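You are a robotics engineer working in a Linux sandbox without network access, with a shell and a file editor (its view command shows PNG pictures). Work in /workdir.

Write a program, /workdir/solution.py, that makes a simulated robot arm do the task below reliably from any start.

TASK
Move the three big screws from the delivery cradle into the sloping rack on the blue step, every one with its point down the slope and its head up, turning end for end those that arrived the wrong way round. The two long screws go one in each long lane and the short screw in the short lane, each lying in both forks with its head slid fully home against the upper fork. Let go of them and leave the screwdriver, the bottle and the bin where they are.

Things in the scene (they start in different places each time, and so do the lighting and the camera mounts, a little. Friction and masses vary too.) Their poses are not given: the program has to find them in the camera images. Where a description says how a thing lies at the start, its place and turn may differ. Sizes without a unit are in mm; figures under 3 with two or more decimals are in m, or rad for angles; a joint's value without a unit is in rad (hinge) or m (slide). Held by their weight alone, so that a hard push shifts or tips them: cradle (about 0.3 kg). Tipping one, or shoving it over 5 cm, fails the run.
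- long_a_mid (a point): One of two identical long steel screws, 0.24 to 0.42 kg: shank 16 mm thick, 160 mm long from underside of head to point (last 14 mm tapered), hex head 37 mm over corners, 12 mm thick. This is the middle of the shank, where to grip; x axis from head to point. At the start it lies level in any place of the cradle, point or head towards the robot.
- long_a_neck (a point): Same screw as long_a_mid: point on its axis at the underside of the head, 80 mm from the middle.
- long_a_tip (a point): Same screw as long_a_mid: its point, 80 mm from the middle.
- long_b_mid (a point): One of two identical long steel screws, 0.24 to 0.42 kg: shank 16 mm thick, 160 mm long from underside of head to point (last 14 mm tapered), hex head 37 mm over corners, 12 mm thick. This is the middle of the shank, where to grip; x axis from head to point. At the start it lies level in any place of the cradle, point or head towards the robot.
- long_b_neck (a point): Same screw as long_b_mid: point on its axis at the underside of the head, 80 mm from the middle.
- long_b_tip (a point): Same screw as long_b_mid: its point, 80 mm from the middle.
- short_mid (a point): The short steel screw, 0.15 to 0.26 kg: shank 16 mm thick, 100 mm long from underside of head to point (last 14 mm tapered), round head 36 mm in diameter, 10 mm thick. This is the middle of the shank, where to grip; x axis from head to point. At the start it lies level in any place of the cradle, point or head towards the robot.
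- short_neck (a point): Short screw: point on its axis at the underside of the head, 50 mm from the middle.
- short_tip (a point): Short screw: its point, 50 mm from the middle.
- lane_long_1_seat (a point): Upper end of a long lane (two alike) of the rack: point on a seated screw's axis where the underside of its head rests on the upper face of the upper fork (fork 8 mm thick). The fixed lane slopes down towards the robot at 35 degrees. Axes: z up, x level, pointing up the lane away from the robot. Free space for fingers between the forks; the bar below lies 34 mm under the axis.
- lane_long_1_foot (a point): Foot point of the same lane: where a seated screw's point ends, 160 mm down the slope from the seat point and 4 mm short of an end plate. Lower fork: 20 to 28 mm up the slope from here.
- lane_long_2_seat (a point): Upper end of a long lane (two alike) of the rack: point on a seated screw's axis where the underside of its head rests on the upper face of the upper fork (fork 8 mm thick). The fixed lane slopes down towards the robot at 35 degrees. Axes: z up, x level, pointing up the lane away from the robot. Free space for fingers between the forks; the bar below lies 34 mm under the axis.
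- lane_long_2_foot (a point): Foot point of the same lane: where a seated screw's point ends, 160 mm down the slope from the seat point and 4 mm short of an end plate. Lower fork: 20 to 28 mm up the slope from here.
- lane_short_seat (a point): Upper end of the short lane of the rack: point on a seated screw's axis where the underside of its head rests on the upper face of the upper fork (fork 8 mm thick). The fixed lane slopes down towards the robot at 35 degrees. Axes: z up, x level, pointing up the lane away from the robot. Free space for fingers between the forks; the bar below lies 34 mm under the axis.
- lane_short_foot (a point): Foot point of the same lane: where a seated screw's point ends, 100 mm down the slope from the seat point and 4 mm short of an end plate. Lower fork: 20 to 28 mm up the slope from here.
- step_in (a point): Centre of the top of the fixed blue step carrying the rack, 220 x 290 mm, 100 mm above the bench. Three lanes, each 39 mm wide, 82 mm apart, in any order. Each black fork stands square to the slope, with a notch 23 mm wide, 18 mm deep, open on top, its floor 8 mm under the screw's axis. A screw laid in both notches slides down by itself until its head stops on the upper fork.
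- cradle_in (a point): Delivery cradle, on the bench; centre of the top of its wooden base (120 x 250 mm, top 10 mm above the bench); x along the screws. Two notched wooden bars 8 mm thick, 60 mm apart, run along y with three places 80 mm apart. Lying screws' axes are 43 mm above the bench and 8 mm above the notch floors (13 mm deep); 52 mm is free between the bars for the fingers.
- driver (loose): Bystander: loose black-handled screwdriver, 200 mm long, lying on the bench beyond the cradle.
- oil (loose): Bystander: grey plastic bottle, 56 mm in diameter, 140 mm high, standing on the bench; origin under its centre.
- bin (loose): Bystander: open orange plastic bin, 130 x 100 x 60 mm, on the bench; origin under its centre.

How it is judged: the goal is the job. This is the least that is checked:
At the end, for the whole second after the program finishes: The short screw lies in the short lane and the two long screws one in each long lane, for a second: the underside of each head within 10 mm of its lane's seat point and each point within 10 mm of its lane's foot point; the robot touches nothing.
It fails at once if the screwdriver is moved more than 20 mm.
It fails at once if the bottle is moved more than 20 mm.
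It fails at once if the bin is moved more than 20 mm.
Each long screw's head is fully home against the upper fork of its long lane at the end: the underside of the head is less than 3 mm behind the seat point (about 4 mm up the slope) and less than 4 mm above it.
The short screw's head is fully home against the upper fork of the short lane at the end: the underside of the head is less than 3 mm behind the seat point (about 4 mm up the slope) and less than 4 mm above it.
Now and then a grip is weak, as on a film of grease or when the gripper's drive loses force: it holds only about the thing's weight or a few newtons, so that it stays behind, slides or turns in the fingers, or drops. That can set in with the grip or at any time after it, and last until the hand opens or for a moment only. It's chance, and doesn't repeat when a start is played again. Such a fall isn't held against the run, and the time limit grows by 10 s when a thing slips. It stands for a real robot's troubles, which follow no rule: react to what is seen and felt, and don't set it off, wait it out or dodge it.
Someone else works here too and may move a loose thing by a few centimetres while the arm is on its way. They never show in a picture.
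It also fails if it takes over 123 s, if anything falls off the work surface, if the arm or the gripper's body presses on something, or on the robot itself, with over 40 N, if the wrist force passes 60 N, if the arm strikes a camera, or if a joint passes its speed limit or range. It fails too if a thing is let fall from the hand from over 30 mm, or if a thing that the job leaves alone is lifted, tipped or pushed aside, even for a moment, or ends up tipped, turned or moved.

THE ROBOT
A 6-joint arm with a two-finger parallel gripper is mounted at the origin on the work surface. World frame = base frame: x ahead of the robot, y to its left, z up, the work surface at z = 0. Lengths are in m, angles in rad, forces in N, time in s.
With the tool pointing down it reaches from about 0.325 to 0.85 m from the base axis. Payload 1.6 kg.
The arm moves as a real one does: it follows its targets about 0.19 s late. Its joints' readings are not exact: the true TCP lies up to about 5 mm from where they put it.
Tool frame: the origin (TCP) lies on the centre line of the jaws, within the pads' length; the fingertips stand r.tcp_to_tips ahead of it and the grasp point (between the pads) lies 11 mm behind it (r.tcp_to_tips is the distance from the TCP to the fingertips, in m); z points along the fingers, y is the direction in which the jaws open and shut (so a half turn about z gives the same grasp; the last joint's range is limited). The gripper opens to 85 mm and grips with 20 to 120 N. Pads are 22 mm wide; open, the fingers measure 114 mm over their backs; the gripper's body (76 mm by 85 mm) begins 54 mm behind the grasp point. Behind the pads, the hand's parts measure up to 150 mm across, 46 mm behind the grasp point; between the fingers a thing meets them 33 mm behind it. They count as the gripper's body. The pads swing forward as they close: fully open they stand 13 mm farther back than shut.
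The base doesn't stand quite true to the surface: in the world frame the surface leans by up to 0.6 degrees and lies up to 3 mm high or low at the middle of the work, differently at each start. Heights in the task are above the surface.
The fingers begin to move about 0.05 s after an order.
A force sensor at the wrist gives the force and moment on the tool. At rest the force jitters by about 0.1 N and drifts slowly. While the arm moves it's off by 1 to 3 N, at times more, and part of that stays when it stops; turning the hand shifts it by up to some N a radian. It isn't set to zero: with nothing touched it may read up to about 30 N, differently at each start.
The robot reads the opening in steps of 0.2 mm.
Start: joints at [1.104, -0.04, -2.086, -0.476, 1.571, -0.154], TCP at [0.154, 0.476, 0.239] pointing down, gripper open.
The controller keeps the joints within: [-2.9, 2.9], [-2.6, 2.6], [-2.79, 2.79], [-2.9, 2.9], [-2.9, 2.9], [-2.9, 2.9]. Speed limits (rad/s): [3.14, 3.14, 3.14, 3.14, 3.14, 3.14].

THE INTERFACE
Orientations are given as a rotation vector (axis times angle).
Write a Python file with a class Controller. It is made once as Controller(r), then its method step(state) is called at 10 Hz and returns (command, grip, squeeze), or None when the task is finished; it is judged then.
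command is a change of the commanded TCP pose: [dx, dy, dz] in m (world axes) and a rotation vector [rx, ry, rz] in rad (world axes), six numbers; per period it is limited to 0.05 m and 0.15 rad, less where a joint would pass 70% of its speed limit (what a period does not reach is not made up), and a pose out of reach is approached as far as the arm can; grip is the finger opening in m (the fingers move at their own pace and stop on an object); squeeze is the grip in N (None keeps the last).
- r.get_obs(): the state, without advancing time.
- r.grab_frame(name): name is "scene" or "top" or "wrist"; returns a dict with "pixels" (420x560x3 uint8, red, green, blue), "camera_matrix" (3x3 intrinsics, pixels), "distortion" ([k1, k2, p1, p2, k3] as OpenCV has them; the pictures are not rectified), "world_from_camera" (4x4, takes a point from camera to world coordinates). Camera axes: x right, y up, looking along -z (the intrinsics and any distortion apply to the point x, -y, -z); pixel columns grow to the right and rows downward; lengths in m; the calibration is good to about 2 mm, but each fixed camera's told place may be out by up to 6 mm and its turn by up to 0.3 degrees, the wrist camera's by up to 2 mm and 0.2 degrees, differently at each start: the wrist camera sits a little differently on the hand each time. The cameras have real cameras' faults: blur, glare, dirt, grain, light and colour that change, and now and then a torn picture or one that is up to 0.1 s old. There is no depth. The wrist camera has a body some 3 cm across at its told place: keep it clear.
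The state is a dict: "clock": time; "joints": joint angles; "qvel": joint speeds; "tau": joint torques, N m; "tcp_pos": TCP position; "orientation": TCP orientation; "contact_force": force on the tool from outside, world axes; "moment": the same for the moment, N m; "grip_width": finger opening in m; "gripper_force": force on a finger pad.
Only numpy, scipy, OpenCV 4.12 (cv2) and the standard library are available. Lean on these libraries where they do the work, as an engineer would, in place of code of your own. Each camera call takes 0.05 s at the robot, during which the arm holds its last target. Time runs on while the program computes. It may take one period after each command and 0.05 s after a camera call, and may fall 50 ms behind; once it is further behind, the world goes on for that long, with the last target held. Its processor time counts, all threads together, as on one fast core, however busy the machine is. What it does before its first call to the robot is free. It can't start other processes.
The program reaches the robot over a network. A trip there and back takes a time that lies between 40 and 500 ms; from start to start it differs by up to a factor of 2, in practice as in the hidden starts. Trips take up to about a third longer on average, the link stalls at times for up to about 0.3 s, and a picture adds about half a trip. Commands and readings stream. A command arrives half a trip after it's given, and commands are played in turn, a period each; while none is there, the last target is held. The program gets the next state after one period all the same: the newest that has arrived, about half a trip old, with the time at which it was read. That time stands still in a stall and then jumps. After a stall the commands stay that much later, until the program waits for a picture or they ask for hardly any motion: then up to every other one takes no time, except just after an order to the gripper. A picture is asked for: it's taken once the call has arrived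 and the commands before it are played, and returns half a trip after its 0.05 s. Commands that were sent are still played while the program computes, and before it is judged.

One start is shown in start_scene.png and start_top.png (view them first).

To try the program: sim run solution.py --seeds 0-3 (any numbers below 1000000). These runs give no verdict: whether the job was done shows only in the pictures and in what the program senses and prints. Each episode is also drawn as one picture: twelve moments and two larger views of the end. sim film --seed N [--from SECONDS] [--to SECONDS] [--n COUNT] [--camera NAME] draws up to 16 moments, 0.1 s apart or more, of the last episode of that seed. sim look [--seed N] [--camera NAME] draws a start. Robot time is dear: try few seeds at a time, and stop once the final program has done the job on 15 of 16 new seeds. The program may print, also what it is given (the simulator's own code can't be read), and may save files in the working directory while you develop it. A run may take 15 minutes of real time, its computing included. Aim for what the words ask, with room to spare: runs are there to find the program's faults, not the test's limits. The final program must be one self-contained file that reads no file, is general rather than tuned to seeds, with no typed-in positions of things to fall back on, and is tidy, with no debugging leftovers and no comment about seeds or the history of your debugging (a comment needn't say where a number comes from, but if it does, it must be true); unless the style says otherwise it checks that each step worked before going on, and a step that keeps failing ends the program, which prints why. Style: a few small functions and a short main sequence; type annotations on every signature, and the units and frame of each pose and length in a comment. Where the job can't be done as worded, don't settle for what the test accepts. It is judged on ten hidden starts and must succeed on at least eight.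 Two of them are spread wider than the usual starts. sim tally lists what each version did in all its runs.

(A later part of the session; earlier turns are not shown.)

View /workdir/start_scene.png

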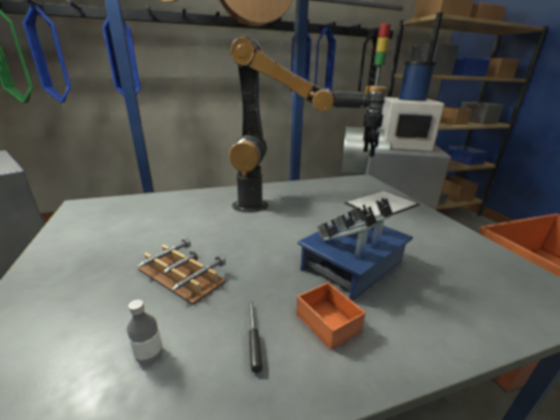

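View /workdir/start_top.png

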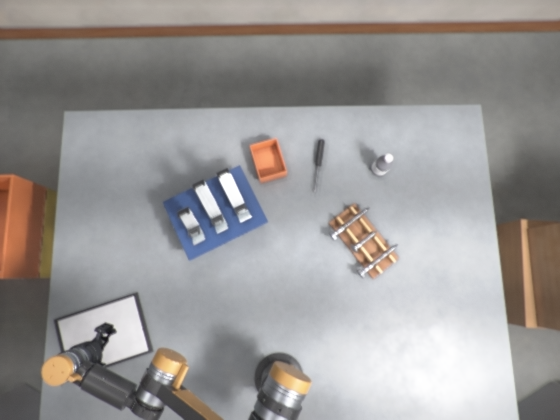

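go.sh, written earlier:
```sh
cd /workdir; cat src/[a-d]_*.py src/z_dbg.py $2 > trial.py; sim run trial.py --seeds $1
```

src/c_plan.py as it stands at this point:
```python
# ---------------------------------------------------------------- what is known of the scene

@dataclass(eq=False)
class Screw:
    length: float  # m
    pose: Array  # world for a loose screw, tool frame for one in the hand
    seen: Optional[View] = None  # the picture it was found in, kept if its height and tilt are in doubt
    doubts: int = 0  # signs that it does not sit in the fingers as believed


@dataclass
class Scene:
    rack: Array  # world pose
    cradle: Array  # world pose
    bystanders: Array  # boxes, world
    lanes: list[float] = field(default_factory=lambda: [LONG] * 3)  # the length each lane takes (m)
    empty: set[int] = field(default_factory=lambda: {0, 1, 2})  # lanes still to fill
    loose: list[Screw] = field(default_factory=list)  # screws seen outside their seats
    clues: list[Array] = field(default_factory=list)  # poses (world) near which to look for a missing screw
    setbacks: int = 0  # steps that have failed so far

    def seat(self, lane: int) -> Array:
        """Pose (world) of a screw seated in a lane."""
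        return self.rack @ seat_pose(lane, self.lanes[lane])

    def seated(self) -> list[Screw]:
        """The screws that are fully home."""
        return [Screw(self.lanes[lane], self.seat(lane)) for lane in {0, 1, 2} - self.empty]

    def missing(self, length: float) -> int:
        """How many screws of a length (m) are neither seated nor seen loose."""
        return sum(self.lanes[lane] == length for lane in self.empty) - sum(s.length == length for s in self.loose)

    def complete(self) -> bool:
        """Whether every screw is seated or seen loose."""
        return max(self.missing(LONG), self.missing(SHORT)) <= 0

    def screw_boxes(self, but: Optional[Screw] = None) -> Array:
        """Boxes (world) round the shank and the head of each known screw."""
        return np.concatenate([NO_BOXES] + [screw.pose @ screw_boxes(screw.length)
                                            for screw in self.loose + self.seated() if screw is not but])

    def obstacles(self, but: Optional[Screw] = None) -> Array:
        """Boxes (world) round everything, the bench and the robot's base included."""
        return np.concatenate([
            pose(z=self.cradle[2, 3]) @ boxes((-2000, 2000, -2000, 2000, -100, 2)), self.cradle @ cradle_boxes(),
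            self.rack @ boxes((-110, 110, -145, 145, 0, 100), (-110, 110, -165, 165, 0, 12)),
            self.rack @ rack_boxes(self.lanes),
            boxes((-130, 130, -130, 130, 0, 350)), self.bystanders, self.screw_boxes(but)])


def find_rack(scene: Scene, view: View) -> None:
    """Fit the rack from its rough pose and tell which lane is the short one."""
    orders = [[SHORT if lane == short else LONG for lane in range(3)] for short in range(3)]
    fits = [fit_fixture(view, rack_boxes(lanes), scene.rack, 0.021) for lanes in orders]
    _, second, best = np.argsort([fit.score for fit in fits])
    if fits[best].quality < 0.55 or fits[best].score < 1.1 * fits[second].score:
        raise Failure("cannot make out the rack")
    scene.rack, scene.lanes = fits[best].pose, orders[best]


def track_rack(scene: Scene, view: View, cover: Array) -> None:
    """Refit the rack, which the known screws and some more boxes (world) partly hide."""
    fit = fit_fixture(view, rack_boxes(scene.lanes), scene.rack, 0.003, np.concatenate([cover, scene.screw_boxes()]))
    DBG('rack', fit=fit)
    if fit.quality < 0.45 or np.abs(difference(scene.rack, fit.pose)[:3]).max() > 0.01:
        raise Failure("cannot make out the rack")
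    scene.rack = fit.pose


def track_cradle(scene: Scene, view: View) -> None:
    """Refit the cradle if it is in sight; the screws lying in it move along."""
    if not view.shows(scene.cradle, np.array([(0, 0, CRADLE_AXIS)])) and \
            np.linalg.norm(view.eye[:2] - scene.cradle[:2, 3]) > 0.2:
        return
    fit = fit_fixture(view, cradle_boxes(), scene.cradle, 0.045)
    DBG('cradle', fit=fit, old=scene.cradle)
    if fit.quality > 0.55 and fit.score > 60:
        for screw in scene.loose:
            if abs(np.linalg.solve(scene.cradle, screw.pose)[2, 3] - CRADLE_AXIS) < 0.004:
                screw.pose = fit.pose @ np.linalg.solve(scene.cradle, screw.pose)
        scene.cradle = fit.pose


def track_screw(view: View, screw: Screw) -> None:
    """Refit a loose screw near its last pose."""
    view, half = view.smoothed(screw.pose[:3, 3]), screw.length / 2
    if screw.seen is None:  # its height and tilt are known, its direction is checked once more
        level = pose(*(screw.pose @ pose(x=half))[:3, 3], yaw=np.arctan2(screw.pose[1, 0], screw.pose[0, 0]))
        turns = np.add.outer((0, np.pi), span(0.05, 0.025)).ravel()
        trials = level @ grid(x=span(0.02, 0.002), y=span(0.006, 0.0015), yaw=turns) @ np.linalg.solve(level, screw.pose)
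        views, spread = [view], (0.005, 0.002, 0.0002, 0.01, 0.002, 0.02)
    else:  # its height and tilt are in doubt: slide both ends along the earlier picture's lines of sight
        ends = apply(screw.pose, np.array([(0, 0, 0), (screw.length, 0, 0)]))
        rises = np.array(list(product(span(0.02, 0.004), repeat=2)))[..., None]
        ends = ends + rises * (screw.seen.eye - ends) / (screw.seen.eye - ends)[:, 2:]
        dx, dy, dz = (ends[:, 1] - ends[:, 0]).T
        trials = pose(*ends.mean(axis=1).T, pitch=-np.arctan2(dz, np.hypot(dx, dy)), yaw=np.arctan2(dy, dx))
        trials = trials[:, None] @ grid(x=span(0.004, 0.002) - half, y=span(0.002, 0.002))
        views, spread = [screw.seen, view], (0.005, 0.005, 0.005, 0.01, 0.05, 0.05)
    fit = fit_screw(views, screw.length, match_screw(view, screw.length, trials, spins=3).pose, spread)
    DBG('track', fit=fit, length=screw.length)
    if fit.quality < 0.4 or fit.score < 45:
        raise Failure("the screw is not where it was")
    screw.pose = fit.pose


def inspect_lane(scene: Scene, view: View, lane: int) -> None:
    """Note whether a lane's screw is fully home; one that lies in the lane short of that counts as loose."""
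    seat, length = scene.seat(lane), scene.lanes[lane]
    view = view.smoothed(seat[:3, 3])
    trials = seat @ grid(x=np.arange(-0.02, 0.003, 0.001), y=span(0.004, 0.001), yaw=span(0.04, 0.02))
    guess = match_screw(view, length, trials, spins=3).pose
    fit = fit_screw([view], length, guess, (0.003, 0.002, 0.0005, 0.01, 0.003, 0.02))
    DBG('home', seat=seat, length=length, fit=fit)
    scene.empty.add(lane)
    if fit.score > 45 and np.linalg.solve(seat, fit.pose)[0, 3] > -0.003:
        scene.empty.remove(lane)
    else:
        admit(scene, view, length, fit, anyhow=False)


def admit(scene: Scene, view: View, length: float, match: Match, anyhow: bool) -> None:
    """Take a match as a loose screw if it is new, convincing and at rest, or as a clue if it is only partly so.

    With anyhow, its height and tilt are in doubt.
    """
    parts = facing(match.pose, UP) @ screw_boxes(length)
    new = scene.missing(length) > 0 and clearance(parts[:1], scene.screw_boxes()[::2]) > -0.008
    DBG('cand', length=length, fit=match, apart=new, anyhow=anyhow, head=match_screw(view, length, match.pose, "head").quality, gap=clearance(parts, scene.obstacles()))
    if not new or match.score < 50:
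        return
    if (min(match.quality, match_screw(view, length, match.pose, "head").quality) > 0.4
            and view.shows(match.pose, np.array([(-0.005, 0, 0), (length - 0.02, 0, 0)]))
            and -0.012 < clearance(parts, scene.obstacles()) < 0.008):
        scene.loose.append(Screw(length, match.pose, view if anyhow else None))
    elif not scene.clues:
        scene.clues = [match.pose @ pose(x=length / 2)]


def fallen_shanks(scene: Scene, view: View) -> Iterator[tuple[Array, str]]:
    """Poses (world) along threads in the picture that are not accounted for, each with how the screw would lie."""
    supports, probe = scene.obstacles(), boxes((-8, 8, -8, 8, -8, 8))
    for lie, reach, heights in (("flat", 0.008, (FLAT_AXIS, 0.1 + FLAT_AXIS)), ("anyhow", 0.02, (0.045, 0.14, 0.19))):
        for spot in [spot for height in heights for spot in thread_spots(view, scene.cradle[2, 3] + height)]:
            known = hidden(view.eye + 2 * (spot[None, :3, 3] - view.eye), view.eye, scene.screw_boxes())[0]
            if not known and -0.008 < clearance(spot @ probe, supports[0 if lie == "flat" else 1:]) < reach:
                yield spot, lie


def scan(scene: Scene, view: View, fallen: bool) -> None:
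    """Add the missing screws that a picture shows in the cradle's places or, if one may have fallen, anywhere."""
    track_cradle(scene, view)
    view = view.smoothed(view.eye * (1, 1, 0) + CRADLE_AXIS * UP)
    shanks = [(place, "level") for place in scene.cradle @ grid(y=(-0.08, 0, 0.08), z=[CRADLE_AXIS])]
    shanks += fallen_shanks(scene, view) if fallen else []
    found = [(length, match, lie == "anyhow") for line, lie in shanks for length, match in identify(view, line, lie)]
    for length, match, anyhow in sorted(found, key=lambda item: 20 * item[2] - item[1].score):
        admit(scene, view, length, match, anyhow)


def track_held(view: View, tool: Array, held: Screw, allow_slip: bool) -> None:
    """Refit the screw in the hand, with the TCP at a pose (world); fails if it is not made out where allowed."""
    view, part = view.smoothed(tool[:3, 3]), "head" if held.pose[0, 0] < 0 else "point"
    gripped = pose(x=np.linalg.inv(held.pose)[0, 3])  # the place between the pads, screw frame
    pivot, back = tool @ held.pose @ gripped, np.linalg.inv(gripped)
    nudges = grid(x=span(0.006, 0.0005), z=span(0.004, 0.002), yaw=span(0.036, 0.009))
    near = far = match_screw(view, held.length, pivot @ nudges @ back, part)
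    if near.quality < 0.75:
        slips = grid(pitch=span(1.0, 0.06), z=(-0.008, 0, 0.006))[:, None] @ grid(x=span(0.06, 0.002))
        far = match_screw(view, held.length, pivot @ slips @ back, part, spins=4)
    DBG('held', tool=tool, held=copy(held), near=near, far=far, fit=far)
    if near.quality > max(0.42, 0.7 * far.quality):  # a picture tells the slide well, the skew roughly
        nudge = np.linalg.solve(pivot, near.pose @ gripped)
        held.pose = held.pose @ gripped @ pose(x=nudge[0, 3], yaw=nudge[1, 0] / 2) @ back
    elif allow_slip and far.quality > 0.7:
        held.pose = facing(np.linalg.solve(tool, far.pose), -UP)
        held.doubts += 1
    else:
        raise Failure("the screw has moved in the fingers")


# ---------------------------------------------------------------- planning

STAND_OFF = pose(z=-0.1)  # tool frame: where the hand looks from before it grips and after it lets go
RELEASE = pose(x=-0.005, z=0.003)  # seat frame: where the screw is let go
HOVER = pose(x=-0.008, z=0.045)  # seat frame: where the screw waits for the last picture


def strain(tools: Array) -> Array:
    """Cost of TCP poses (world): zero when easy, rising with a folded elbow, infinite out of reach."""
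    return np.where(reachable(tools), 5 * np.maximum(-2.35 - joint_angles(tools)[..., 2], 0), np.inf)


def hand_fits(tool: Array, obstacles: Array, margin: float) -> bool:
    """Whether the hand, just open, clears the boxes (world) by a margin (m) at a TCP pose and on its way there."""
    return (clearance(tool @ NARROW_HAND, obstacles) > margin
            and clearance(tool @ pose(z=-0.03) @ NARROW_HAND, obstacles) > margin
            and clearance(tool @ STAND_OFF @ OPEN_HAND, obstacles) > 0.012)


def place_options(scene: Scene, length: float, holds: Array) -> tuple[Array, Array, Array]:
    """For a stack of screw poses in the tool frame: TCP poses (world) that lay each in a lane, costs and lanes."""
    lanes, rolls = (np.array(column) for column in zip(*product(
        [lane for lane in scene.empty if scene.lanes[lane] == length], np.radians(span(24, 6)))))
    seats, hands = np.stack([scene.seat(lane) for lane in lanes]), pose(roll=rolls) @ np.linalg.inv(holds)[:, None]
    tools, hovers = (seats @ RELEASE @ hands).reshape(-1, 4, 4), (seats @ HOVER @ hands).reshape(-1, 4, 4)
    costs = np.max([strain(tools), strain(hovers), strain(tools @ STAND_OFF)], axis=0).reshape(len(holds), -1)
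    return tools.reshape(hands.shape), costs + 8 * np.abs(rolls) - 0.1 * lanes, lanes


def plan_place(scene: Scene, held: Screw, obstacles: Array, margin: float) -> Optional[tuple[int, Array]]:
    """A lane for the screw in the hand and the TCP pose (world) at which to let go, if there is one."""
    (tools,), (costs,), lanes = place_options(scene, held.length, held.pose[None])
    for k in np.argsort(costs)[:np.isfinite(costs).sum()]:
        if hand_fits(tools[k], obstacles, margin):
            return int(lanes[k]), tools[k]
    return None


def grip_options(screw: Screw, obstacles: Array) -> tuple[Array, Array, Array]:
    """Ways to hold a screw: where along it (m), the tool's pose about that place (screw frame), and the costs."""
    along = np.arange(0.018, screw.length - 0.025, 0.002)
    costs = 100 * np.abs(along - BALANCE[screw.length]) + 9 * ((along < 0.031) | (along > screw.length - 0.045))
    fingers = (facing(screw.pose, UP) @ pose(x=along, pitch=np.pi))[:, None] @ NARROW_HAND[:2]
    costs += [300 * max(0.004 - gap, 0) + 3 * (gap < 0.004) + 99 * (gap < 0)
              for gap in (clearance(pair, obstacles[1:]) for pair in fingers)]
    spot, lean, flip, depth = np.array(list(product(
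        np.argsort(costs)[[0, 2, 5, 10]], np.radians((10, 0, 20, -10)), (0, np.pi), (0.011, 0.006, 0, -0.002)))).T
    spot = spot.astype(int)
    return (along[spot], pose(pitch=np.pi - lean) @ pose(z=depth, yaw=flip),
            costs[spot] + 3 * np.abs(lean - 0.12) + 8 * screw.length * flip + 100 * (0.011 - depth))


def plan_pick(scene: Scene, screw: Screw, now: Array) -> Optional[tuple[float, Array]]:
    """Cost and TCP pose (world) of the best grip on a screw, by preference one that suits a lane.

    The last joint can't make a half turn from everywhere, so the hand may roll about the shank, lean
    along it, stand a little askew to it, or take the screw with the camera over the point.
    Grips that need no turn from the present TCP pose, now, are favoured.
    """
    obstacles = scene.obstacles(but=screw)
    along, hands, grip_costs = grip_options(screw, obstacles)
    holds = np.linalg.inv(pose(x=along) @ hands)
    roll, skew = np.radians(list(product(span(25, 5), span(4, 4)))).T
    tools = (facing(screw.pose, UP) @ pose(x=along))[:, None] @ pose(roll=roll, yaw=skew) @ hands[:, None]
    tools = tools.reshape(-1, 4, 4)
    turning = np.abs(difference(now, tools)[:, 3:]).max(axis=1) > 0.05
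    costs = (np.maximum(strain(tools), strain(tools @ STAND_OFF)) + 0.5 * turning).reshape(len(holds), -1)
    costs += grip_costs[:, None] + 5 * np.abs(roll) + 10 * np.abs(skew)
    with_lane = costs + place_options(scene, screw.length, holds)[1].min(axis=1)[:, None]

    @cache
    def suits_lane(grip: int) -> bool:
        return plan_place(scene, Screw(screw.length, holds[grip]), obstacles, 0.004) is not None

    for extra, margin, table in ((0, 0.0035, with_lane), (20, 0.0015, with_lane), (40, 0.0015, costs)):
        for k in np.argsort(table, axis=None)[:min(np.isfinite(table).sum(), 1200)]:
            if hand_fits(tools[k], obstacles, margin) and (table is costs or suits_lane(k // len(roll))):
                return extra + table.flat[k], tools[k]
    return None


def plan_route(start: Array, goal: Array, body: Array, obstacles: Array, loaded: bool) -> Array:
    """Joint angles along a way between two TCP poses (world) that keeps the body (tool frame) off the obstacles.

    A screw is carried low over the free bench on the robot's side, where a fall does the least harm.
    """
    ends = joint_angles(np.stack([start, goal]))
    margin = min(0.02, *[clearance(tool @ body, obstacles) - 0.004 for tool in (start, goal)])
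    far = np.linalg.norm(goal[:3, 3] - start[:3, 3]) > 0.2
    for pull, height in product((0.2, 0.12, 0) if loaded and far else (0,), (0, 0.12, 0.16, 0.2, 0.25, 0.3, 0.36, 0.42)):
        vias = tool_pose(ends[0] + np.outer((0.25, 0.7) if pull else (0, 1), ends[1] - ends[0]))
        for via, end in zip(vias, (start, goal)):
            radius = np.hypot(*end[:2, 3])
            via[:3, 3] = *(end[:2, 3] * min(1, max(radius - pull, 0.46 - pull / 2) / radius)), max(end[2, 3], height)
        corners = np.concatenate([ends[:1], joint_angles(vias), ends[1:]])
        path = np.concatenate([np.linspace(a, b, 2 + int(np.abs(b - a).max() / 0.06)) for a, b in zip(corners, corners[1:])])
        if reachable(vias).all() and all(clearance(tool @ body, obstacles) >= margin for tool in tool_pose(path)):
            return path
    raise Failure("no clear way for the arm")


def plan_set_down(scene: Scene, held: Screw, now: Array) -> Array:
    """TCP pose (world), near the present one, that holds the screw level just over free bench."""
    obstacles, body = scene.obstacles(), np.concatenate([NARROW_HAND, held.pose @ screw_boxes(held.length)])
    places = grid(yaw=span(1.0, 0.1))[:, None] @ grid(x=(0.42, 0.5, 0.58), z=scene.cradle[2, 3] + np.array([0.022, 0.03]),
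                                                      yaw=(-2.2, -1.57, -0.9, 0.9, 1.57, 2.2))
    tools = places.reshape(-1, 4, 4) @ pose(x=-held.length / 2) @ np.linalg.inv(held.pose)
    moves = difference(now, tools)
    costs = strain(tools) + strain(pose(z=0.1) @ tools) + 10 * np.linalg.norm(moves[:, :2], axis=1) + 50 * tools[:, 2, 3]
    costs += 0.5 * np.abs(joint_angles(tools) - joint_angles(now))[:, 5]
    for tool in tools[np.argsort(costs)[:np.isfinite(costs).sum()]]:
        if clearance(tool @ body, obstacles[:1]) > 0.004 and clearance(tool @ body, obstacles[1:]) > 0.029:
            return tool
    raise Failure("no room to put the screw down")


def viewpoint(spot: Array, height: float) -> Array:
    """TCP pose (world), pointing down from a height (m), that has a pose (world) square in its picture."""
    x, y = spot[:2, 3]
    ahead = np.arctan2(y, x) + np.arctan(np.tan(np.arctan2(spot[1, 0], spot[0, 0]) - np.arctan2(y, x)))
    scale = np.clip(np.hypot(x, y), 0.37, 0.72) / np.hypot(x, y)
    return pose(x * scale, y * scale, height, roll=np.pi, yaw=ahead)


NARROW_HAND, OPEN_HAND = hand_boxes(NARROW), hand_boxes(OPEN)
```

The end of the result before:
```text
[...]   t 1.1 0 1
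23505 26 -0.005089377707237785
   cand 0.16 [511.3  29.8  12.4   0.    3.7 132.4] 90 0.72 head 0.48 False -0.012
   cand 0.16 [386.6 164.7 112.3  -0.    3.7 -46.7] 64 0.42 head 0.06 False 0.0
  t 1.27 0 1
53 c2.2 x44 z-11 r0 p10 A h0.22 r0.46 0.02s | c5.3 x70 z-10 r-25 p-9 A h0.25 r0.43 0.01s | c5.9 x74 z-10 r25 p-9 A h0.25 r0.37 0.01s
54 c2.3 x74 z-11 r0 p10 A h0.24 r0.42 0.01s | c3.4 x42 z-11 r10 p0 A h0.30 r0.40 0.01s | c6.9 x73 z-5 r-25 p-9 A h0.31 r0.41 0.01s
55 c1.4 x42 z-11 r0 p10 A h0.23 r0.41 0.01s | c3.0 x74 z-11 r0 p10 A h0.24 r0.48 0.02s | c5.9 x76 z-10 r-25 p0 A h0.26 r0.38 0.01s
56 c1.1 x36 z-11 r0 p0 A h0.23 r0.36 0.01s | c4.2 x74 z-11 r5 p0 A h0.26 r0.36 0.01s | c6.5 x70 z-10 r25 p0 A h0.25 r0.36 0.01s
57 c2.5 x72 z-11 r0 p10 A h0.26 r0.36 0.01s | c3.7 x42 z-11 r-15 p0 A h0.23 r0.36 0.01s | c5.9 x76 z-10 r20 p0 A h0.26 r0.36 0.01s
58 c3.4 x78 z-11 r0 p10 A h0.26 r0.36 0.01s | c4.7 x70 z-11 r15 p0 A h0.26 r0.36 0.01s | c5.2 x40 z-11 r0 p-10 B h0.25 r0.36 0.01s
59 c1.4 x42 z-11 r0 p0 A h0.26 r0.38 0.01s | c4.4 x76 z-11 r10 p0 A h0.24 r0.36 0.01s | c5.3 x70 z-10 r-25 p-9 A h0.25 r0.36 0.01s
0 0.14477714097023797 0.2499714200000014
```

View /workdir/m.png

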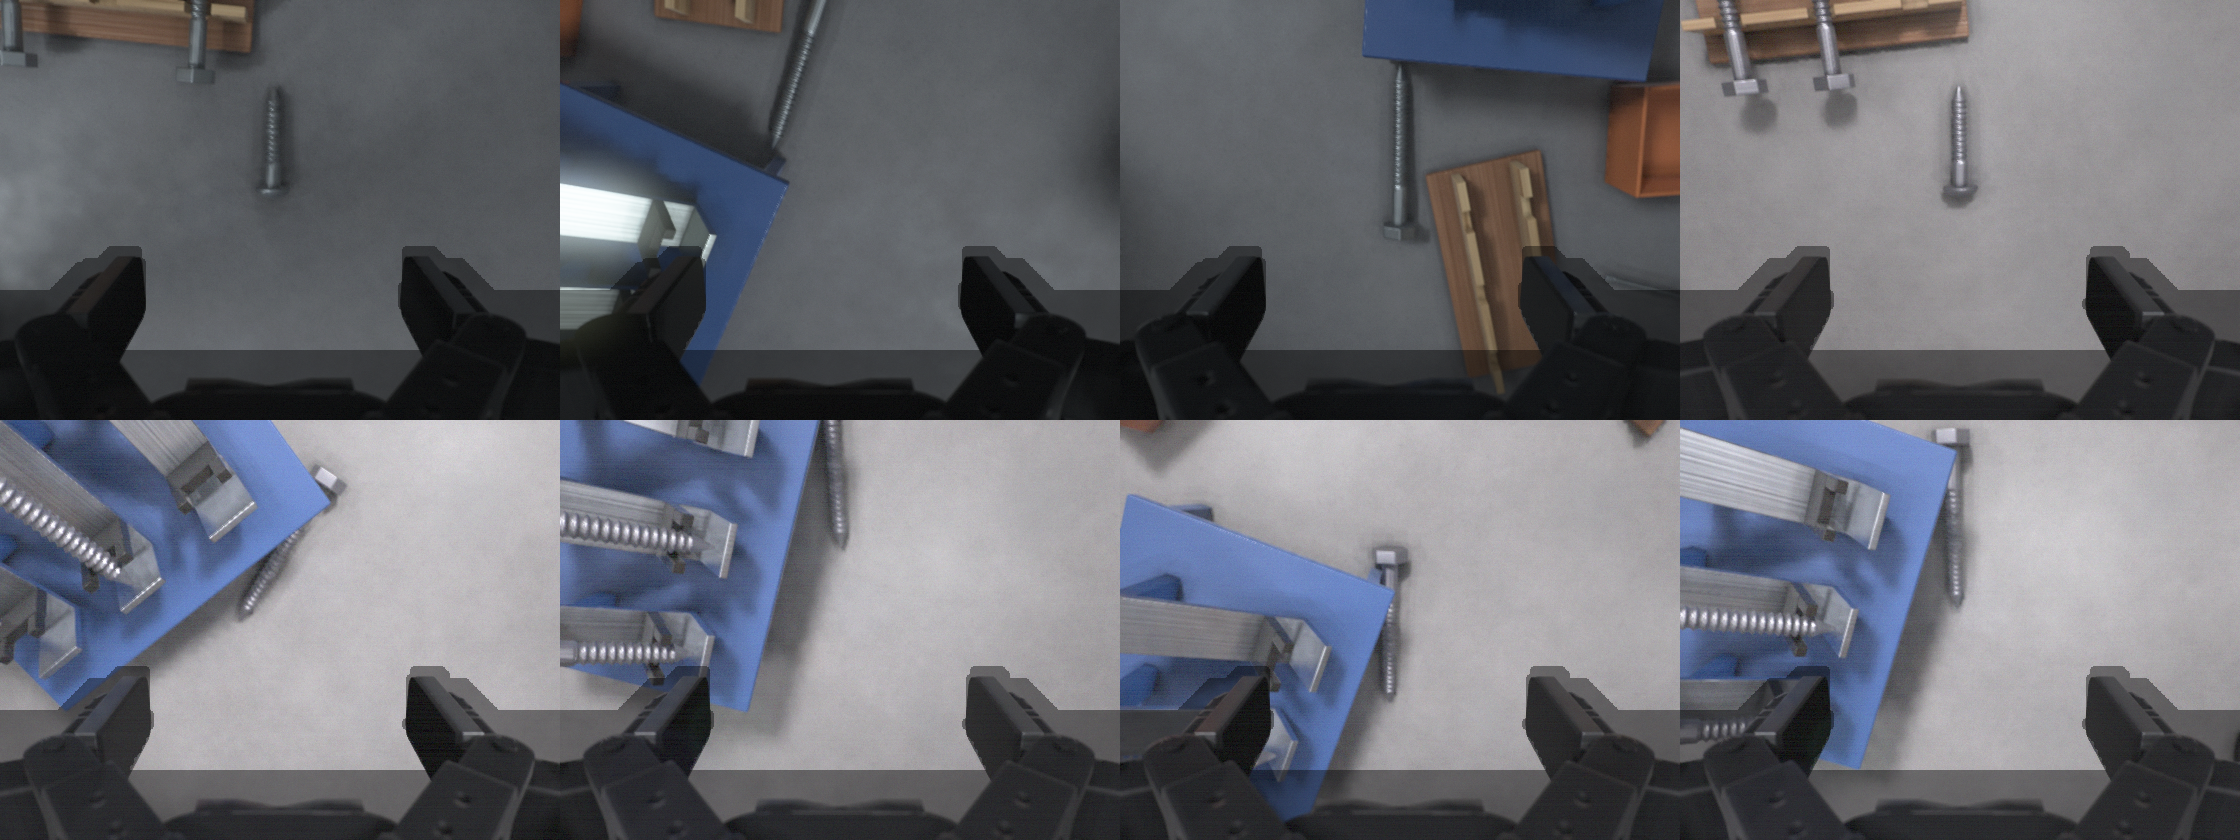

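```bash
cd /workdir; python3 - <<'E'
s=open('src/c_plan.py').read()
s=s.replace('''(min(match.quality, match_screw(view, length, match.pose, "head").quality) > 0.4
''','''(match.quality > 0.38 and match_screw(view, length, match.pose, "head").quality > (0.35 if anyhow else 0.23)
''').replace("-0.012 < clearance(parts, scene.obstacles()) < 0.008","-0.018 < clearance(parts, scene.obstacles()) < 0.008").replace("fit.score > 60:","fit.score > 90:").replace("fit.quality < 0.4 or fit.score < 45","fit.quality < 0.35 or fit.score < 45")
open('src/c_plan.py','w').write(s)
E
export OMP_NUM_THREADS=1 OPENBLAS_NUM_THREADS=1; python3 t12.py | head -24; bash go.sh 16-19 inj.py
```

```text
23485 6 -0.005741416944099749
   cradle [ 3.1  0.3 -3.  -0.   0.   0. ] 75 0.86
   cand 0.1 [ 426.5 -336.6   11.9   -0.     6.3   16.4] 78 0.46 head 0.27 False -0.003
  t 0.69 3 0
   track [ 430.3 -333.2   12.     0.     6.3   15.2] 72 0.51
   plan (np.float64(1.6635987755983), array([ 32.,   0.,   0., 180.,  10., 180.]))
23485 13 -0.005741416944099749
   cradle [-0.2 -1.4 -1.3 -0.   0.  -0.2] 56 1.05
   cand 0.16 [459.  -84.8  11.7   0.    3.7  87.4] 130 0.67 head 0.58 False -0.014
   cand 0.1 [463.1 -77.9  11.8  -0.    6.3  90. ] 59 0.48 head 0.22 False -0.003
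   cand 0.16 [537.1 155.5 158.8   0.   25.8  49.4] 42 0.36 head 0.32 True -0.011
  t 1.12 0 1
23485 18 -0.005741416944099749
   cradle [-0.6 -4.6 -0.5 -0.   0.1 -0.1] 169 1.07
   cand 0.16 [461.5 -91.   11.2   0.    3.7  88.3] 138 0.55 head 0.43 False -0.014
  t 1.14 1 0
   track [459.5 -86.   11.2   0.    3.7  87.6] 118 0.54
   plan (np.float64(2.06415183611859), array([ 54.,  -0.,   0., 180.,  10., 180.]))
23505 6 -0.005089377707237785
   cradle [ 3.   0.3 -0.6 -0.  -0.   0.1] 78 0.76
   cand 0.1 [ 309.  -454.1   12.4   -0.     6.3    0.9] 73 0.5 head 0.27 False -0.003
  t 0.63 3 0
   track [ 312.5 -458.1   12.5    0.     6.3   -0.1] 89 0.55
   plan (np.float64(1.5635987755983), array([ 32.,   0.,   0., 180.,  10., 180.]))
seed 16: ran (102.51 s, 13.58 s of it while the program computed)
  peaks (forces smoothed over 0.04 s; joint_speed as a share of its limit): {'wrist_N': 5.14, 'joint_speed': 0.48}
  printed:
    pads [ 0.  -1.2 -1. ] 1.34
    11.1 cradle [ 6.7  1.   2.1  0.1 -0.  -0.1] 111 0.76
    11.1 pick 0.1 [ 544.1 -241.3   43.7    0.    23.3] tool in screw [ 41.9   0.9 -10.8 174.9  10.  179.1] q [-1.936  2.188]
    Setback at 21.5 s: the screw sat badly in the fingers and was put down.
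    25.6 cand 0.1 [ 424.9 -342.4   18.     0.     6.3   13.8] 80 0.45 head 0.35 False -0.003
    30.3 pick 0.1 [ 431.4 -340.7   18.1    6.3   15. ] tool in screw [  32.    0.    0. -180.   10. -180.] q [-2.104  2.101]
    43.6 home [-0.5  0.6 -0.   0.7  0.  -1. ] 97 0.66
    47.8 pick 0.16 [ 482.3 -181.1   42.7    0.    23.5] tool in screw [ 73.9   0.  -10.8 180.   10.  180. ] q [-2.16   2.285]
    61.1 home [ 0.1  0.8 -0.3 -0.1 -0.  -0.3] 187 0.73
    65.1 pick 0.16 [ 448.7 -108.9   43.3   -0.    23.5] tool in screw [ 73.9  -0.  -10.8 180.   10.  180. ] q [-2.319  2.389]
    INJECT drop 72.8 [0.499 0.089 0.262]
    73.8 held 0.16 exp [ 72.9   0.3 -23.8 -10. ] near [ 74.5   2.4 -20.1 -10. ] 4 0.34 far [45.1  0.2 31.4 45. ] 9 0.37
    Setback at 74.0 s: the screw slipped out of the hand.
    77.2 home [ 0.6 -3.1 -0.  -2.1 -0.   1.9] -9 0.25
    77.2 home [-0.   0.3 -0.  -0.4 -0.  -0.7] 87 0.75
    77.2 home [-0.   0.7  0.  -0.4  0.   0.1] 199 0.83
    80.5 cand 0.16 [310.6 -23.7  16.3   0.    3.7  94.3] 54 0.66 head 0.0 False -0.003
    83.6 cand 0.16 [302.4 162.4  16.3   0.    3.7 -85.7] 153 0.72 head 0.51 False -0.003
    Setback at 83.6 s: no way to grip a screw.
    86.7 cand 0.16 [299.6 159.8  16.3   0.    3.7 -84.8] 172 0.64 head 0.51 False -0.003
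    Setback at 86.7 s: no way to grip a screw.
    89.5 cand 0.16 [300.1 159.2  16.2   0.    3.7 -84.8] 171 0.63 head 0.49 False -0.003
    Setback at 89.5 s: no way to grip a screw.
    92.1 cand 0.16 [299.9 162.7  16.1   0.    3.7 -84.8] 162 0.64 head 0.44 False -0.003
    Setback at 92.1 s: no way to grip a screw.
    94.8 cand 0.16 [299.9 162.9  16.1   0.    3.7 -84.8] 162 0.62 head 0.4 False -0.003
    Setback at 94.8 s: no way to grip a screw.
    97.3 cand 0.16 [300.1 159.8  16.1   0.    3.7 -84.8] 170 0.63 head 0.47 False -0.003
    Setback at 97.3 s: no way to grip a screw.
    100.0 cand 0.16 [299.9 160.1  16.3   0.    3.7 -84.8] 167 0.64 head 0.51 False -0.003
    Gave up: no way to grip a screw.
    weak [(73.2, 0)] maxpush 5.433648946665327
    cpu 13.5 /workdir/d/r23835_27471.pkl
seed 17: ran (88.14 s, 6.26 s of it while the program computed)
  peaks (forces smoothed over 0.04 s; joint_speed as a share of its limit): {'wrist_N': 4.04, 'joint_speed': 0.55}
  printed:
    pads [ 2.  -1.2 -1. ] 1.37
    10.9 pick 0.16 [ 449.4 -202.4   38.7    0.   -54.5] tool in screw [  75.9    0.   -10.8 -180.    10.  -180. ] q [-2.2   -2.802]
    Setback at 22.0 s: the screw sat badly in the fingers and was put down.
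    24.4 cand 0.16 [ 543.7  -42.4   11.9    0.     3.7 -135.9] 143 0.54 head 0.35 False -0.003
    27.3 pick 0.16 [ 546.5  -45.2   11.9    3.7 -137.2] tool in screw [ 54.   0.   0. 180.   0. 180.] q [-2.281 -1.08 ]
    39.7 home [-0.4  1.1  0.   0.6  0.  -0.3] 173 0.75
    43.2 pick 0.16 [ 386.4 -253.3   38.1    0.   -53.7] tool in screw [  73.8   -2.   -10.7 -169.8    9.8  177.8] q [-2.253 -2.851]
    56.0 home [-0.1 -0.3 -0.1  0.2  0.   1. ] 186 0.7
    59.5 pick 0.1 [ 340.8 -325.5   38.7    0.1  -53.6] tool in screw [  41.7   -4.6  -10.  -155.     0.   176. ] q [-2.173 -2.877]
    INJECT drop 65.4 [ 0.301 -0.207  0.299]
    Setback at 66.2 s: the screw slipped out of the hand.
    69.1 cand 0.1 [ 474.8 -107.6   13.3    0.     6.3 -163.5] 67 0.48 head 0.49 False -0.003
    71.7 cradle [-1.  -5.6 -2.4 -0.   0.1 -0.1] 192 0.98
    71.7 cand 0.1 [ 473.3  -97.5   10.8    0.     6.3 -157.5] 75 0.53 head 0.36 False -0.003
    track [ 473.9 -100.6   10.9   -0.     6.3 -159.3] 80 0.55
    74.5 pick 0.1 [ 473.9 -100.6   10.9    6.3 -159.3] tool in screw [ 32.   0.   0. 180.  10. 180.] q [-2.395 -0.754]
    86.6 home [-0.4  1.2 -0.   0.   0.1  0.9] 102 0.7
    Done: all three screws are home.
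    weak [(46.1, 12), (65.9, 0)] maxpush 3.9999804156828143
    cpu 6.4 /workdir/d/r23816_27472.pkl
seed 18: ran (117.47 s, 12.53 s of it while the program computed)
  peaks (forces smoothed over 0.04 s; joint_speed as a share of its limit): {'wrist_N': 42.07, 'joint_speed': 0.53}
  printed:
    pads [ 0.  -0.6 -1. ] 1.31
    10.7 pick 0.16 [ 489.6 -136.3   41.6   -0.1  -38.7] tool in screw [ 70.   0. -11. 180.   0. 176.] q [-2.066 -2.849]
    Setback at 21.1 s: the screw sat badly in the fingers and was put down.
    25.1 cradle [-5.9 -2.4 -3.9 -0.   0.   0.1] 95 0.88
    25.1 cand 0.16 [527.3  11.8  12.3  -0.    3.7 -57.1] 147 0.53 head 0.32 False -0.003
    track [532.2   2.5  12.2   0.1   3.7 -54.3] 86 0.44
    29.7 pick 0.16 [532.2   2.5  12.2   3.7 -54.3] tool in screw [  54.    0.    0. -180.   10. -180.] q [-2.131 -2.376]
    34.2 held 0.16 exp [ 53.2   0.   -9.4 -10. ] near [ 56.8   0.  -12.  -10. ] 35 0.67 far [53.9  0.  -2.9 -3.1] 20 0.48
    42.1 home [ 0.  -0.5  0.1  0.  -0.  -0.2] 179 0.71
    45.7 pick 0.1 [ 457.2 -211.7   40.1   -0.1  -39. ] tool in screw [ 45.9  -0.  -10.8 180.  -10.    0. ] q [-2.245  0.092]
    58.9 home [-0.3 -0.4  0.   0.1 -0.   0.3] 88 0.57
    65.9 cradle [5.4 1.8 0.3 0.  0.2 0.1] 200 0.9
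    65.9 pick 0.16 [ 391.2 -259.7   40.4    0.2  -39.1] tool in screw [  73.7    3.8  -10.3  160.     0.  -176. ] q [-2.147  2.872]
    INJECT drop 73.9 [0.401 0.145 0.304]
    Setback at 74.7 s: the screw slipped out of the hand.
    78.0 home [-1.4 -5.6  0.  -1.8  0.   3.3] -9 0.27
    78.0 home [-15.3  -0.    0.   -0.2  -0.   -0.2] 51 0.46
    78.0 cand 0.1 [ 565.1  296.4  210.4    0.    35.4 -172.6] 51 0.46 head 0.6 False 0.0
    78.0 home [-0.1 -0.9  0.   0.  -0.   0.3] 150 0.67
    81.9 cradle [-5.8 -2.3 -0.8  0.  -0.  -0. ] 232 1.0
    85.4 home [ 2.1 -3.6  0.1 -2.   0.   2. ] -8 0.25
    85.4 home [-15.    0.3  -0.    0.6   0.   -1.8] 54 0.48
    85.4 home [-0.2 -0.6  0.  -0.1 -0.  -0.1] 152 0.68
    88.6 cand 0.16 [188.8 202.9  14.1  -0.    3.7 -62.3] 134 0.58 head 0.54 False -0.003
    91.3 pick 0.1 [ 550.5  294.8  209.9   35.4 -172.4] tool in screw [  33.9    0.   -10.8 -180.    10.  -180. ] q [-2.17   0.262]
    101.2 home [-0.5 -2.4  0.1  0.9  0.  -0.9] 91 0.65
    Setback at 101.2 s: no way to grip a screw.
    104.6 cand 0.16 [193.5 203.5  14.1   0.    3.7 -62.3] 148 0.57 head 0.54 False -0.003
    Setback at 104.6 s: no way to grip a screw.
    106.7 cand 0.16 [193.1 203.2  14.1   0.    3.7 -62.3] 149 0.59 head 0.52 False -0.003
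    Setback at 106.7 s: no way to grip a screw.
    108.9 cand 0.16 [193.4 203.2  14.1   0.    3.7 -62.3] 149 0.59 head 0.55 False -0.003
    Setback at 108.9 s: no way to grip a screw.
    111.0 cand 0.16 [194.1 203.2  14.1   0.    3.7 -62.3] 147 0.56 head 0.55 False -0.003
    Setback at 111.0 s: no way to grip a screw.
    113.2 cand 0.16 [193.3 203.   14.2   0.    3.7 -62.3] 144 0.58 head 0.51 False -0.003
    Setback at 113.2 s: no way to grip a screw.
    115.3 cand 0.16 [191.9 203.   14.2   0.    3.7 -61.4] 140 0.57 head 0.48 False -0.003
    Gave up: no way to grip a screw.
    weak [(74.2, 0), (74.5, 0)] maxpush 42.46818680674901
    cpu 12.3 /workdir/d/r23852_27475.pkl
seed 19: ran (95.02 s, 6.62 s of it while the program computed)
  peaks (forces smoothed over 0.04 s; joint_speed as a share of its limit): {'wrist_N': 4.91, 'joint_speed': 0.53}
  printed:
    pads [ 0. -2.  0.] 1.26
    10.8 pick 0.16 [504.2 -92.1  37.4  -0.  -39.5] tool in screw [  77.9   -0.   -10.8 -180.    10.  -180. ] q [-2.131 -2.813]
    Setback at 22.4 s: the screw sat badly in the fingers and was put down.
    24.8 cand 0.16 [ 471.9  -31.4    9.7    0.     3.7 -136.7] 128 0.52 head 0.35 False -0.003
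    track [ 473.1  -35.2    9.7   -0.1    3.7 -137.7] 105 0.51
    27.7 pick 0.16 [ 473.1  -35.2    9.7    3.7 -137.7] tool in screw [ 54.   0.   0. 180.  10. 180.] q [-2.441 -1.028]
    39.9 home [-0.3  0.6 -0.2  1.2 -0.1 -1. ] 203 0.77
    44.2 pick 0.1 [ 479.7 -175.9   37.    -0.   -39.4] tool in screw [  45.8   -1.1  -10.8 -174.9   10.   176.9] q [-2.202 -2.869]
    57.5 home [-0.9 -0.6 -0.   1.2  0.  -0.8] 98 0.65
    61.9 pick 0.16 [ 406.6 -219.4   37.6    0.   -39.7] tool in screw [  71.7   -4.6  -10.  -155.     0.   176. ] q [-2.105 -2.863]
    INJECT drop 67.7 [ 0.401 -0.235  0.156]
    Setback at 68.5 s: the screw slipped out of the hand.
    71.6 cand 0.16 [ 322.5 -233.1   10.7    0.     3.7   97. ] 69 0.41 head 0.28 False -0.003
    track [309.  -94.5  10.7   0.    3.7 -85.4] 112 0.45
    80.2 cradle [ 3.  32.5  4.1 -0.   0.  -5.5] 6 0.42
    track [314.2 -98.4  10.7   0.1   3.7 -89.1] 144 0.54
    80.2 pick 0.16 [314.2 -98.4  10.7   3.7 -89.1] tool in screw [  54.     0.3    2.  -170.     0.  -180. ] q [-2.627 -2.224]
    93.4 home [-0.4 -0.4 -0.2  0.7  0.   0.2] 165 0.69
    Done: all three screws are home.
    weak [(68.1, 0), (68.4, 0)] maxpush 5.224933933717302
    cpu 6.6 /workdir/d/r23822_27473.pkl
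seed 16 drawn, picture: /workdir/pics/film_20_16.png
seed 17 drawn, picture: /workdir/pics/film_20_17.png
seed 18 drawn, picture: /workdir/pics/film_20_18.png
seed 19 drawn, picture: /workdir/pics/film_20_19.png
4 run
```

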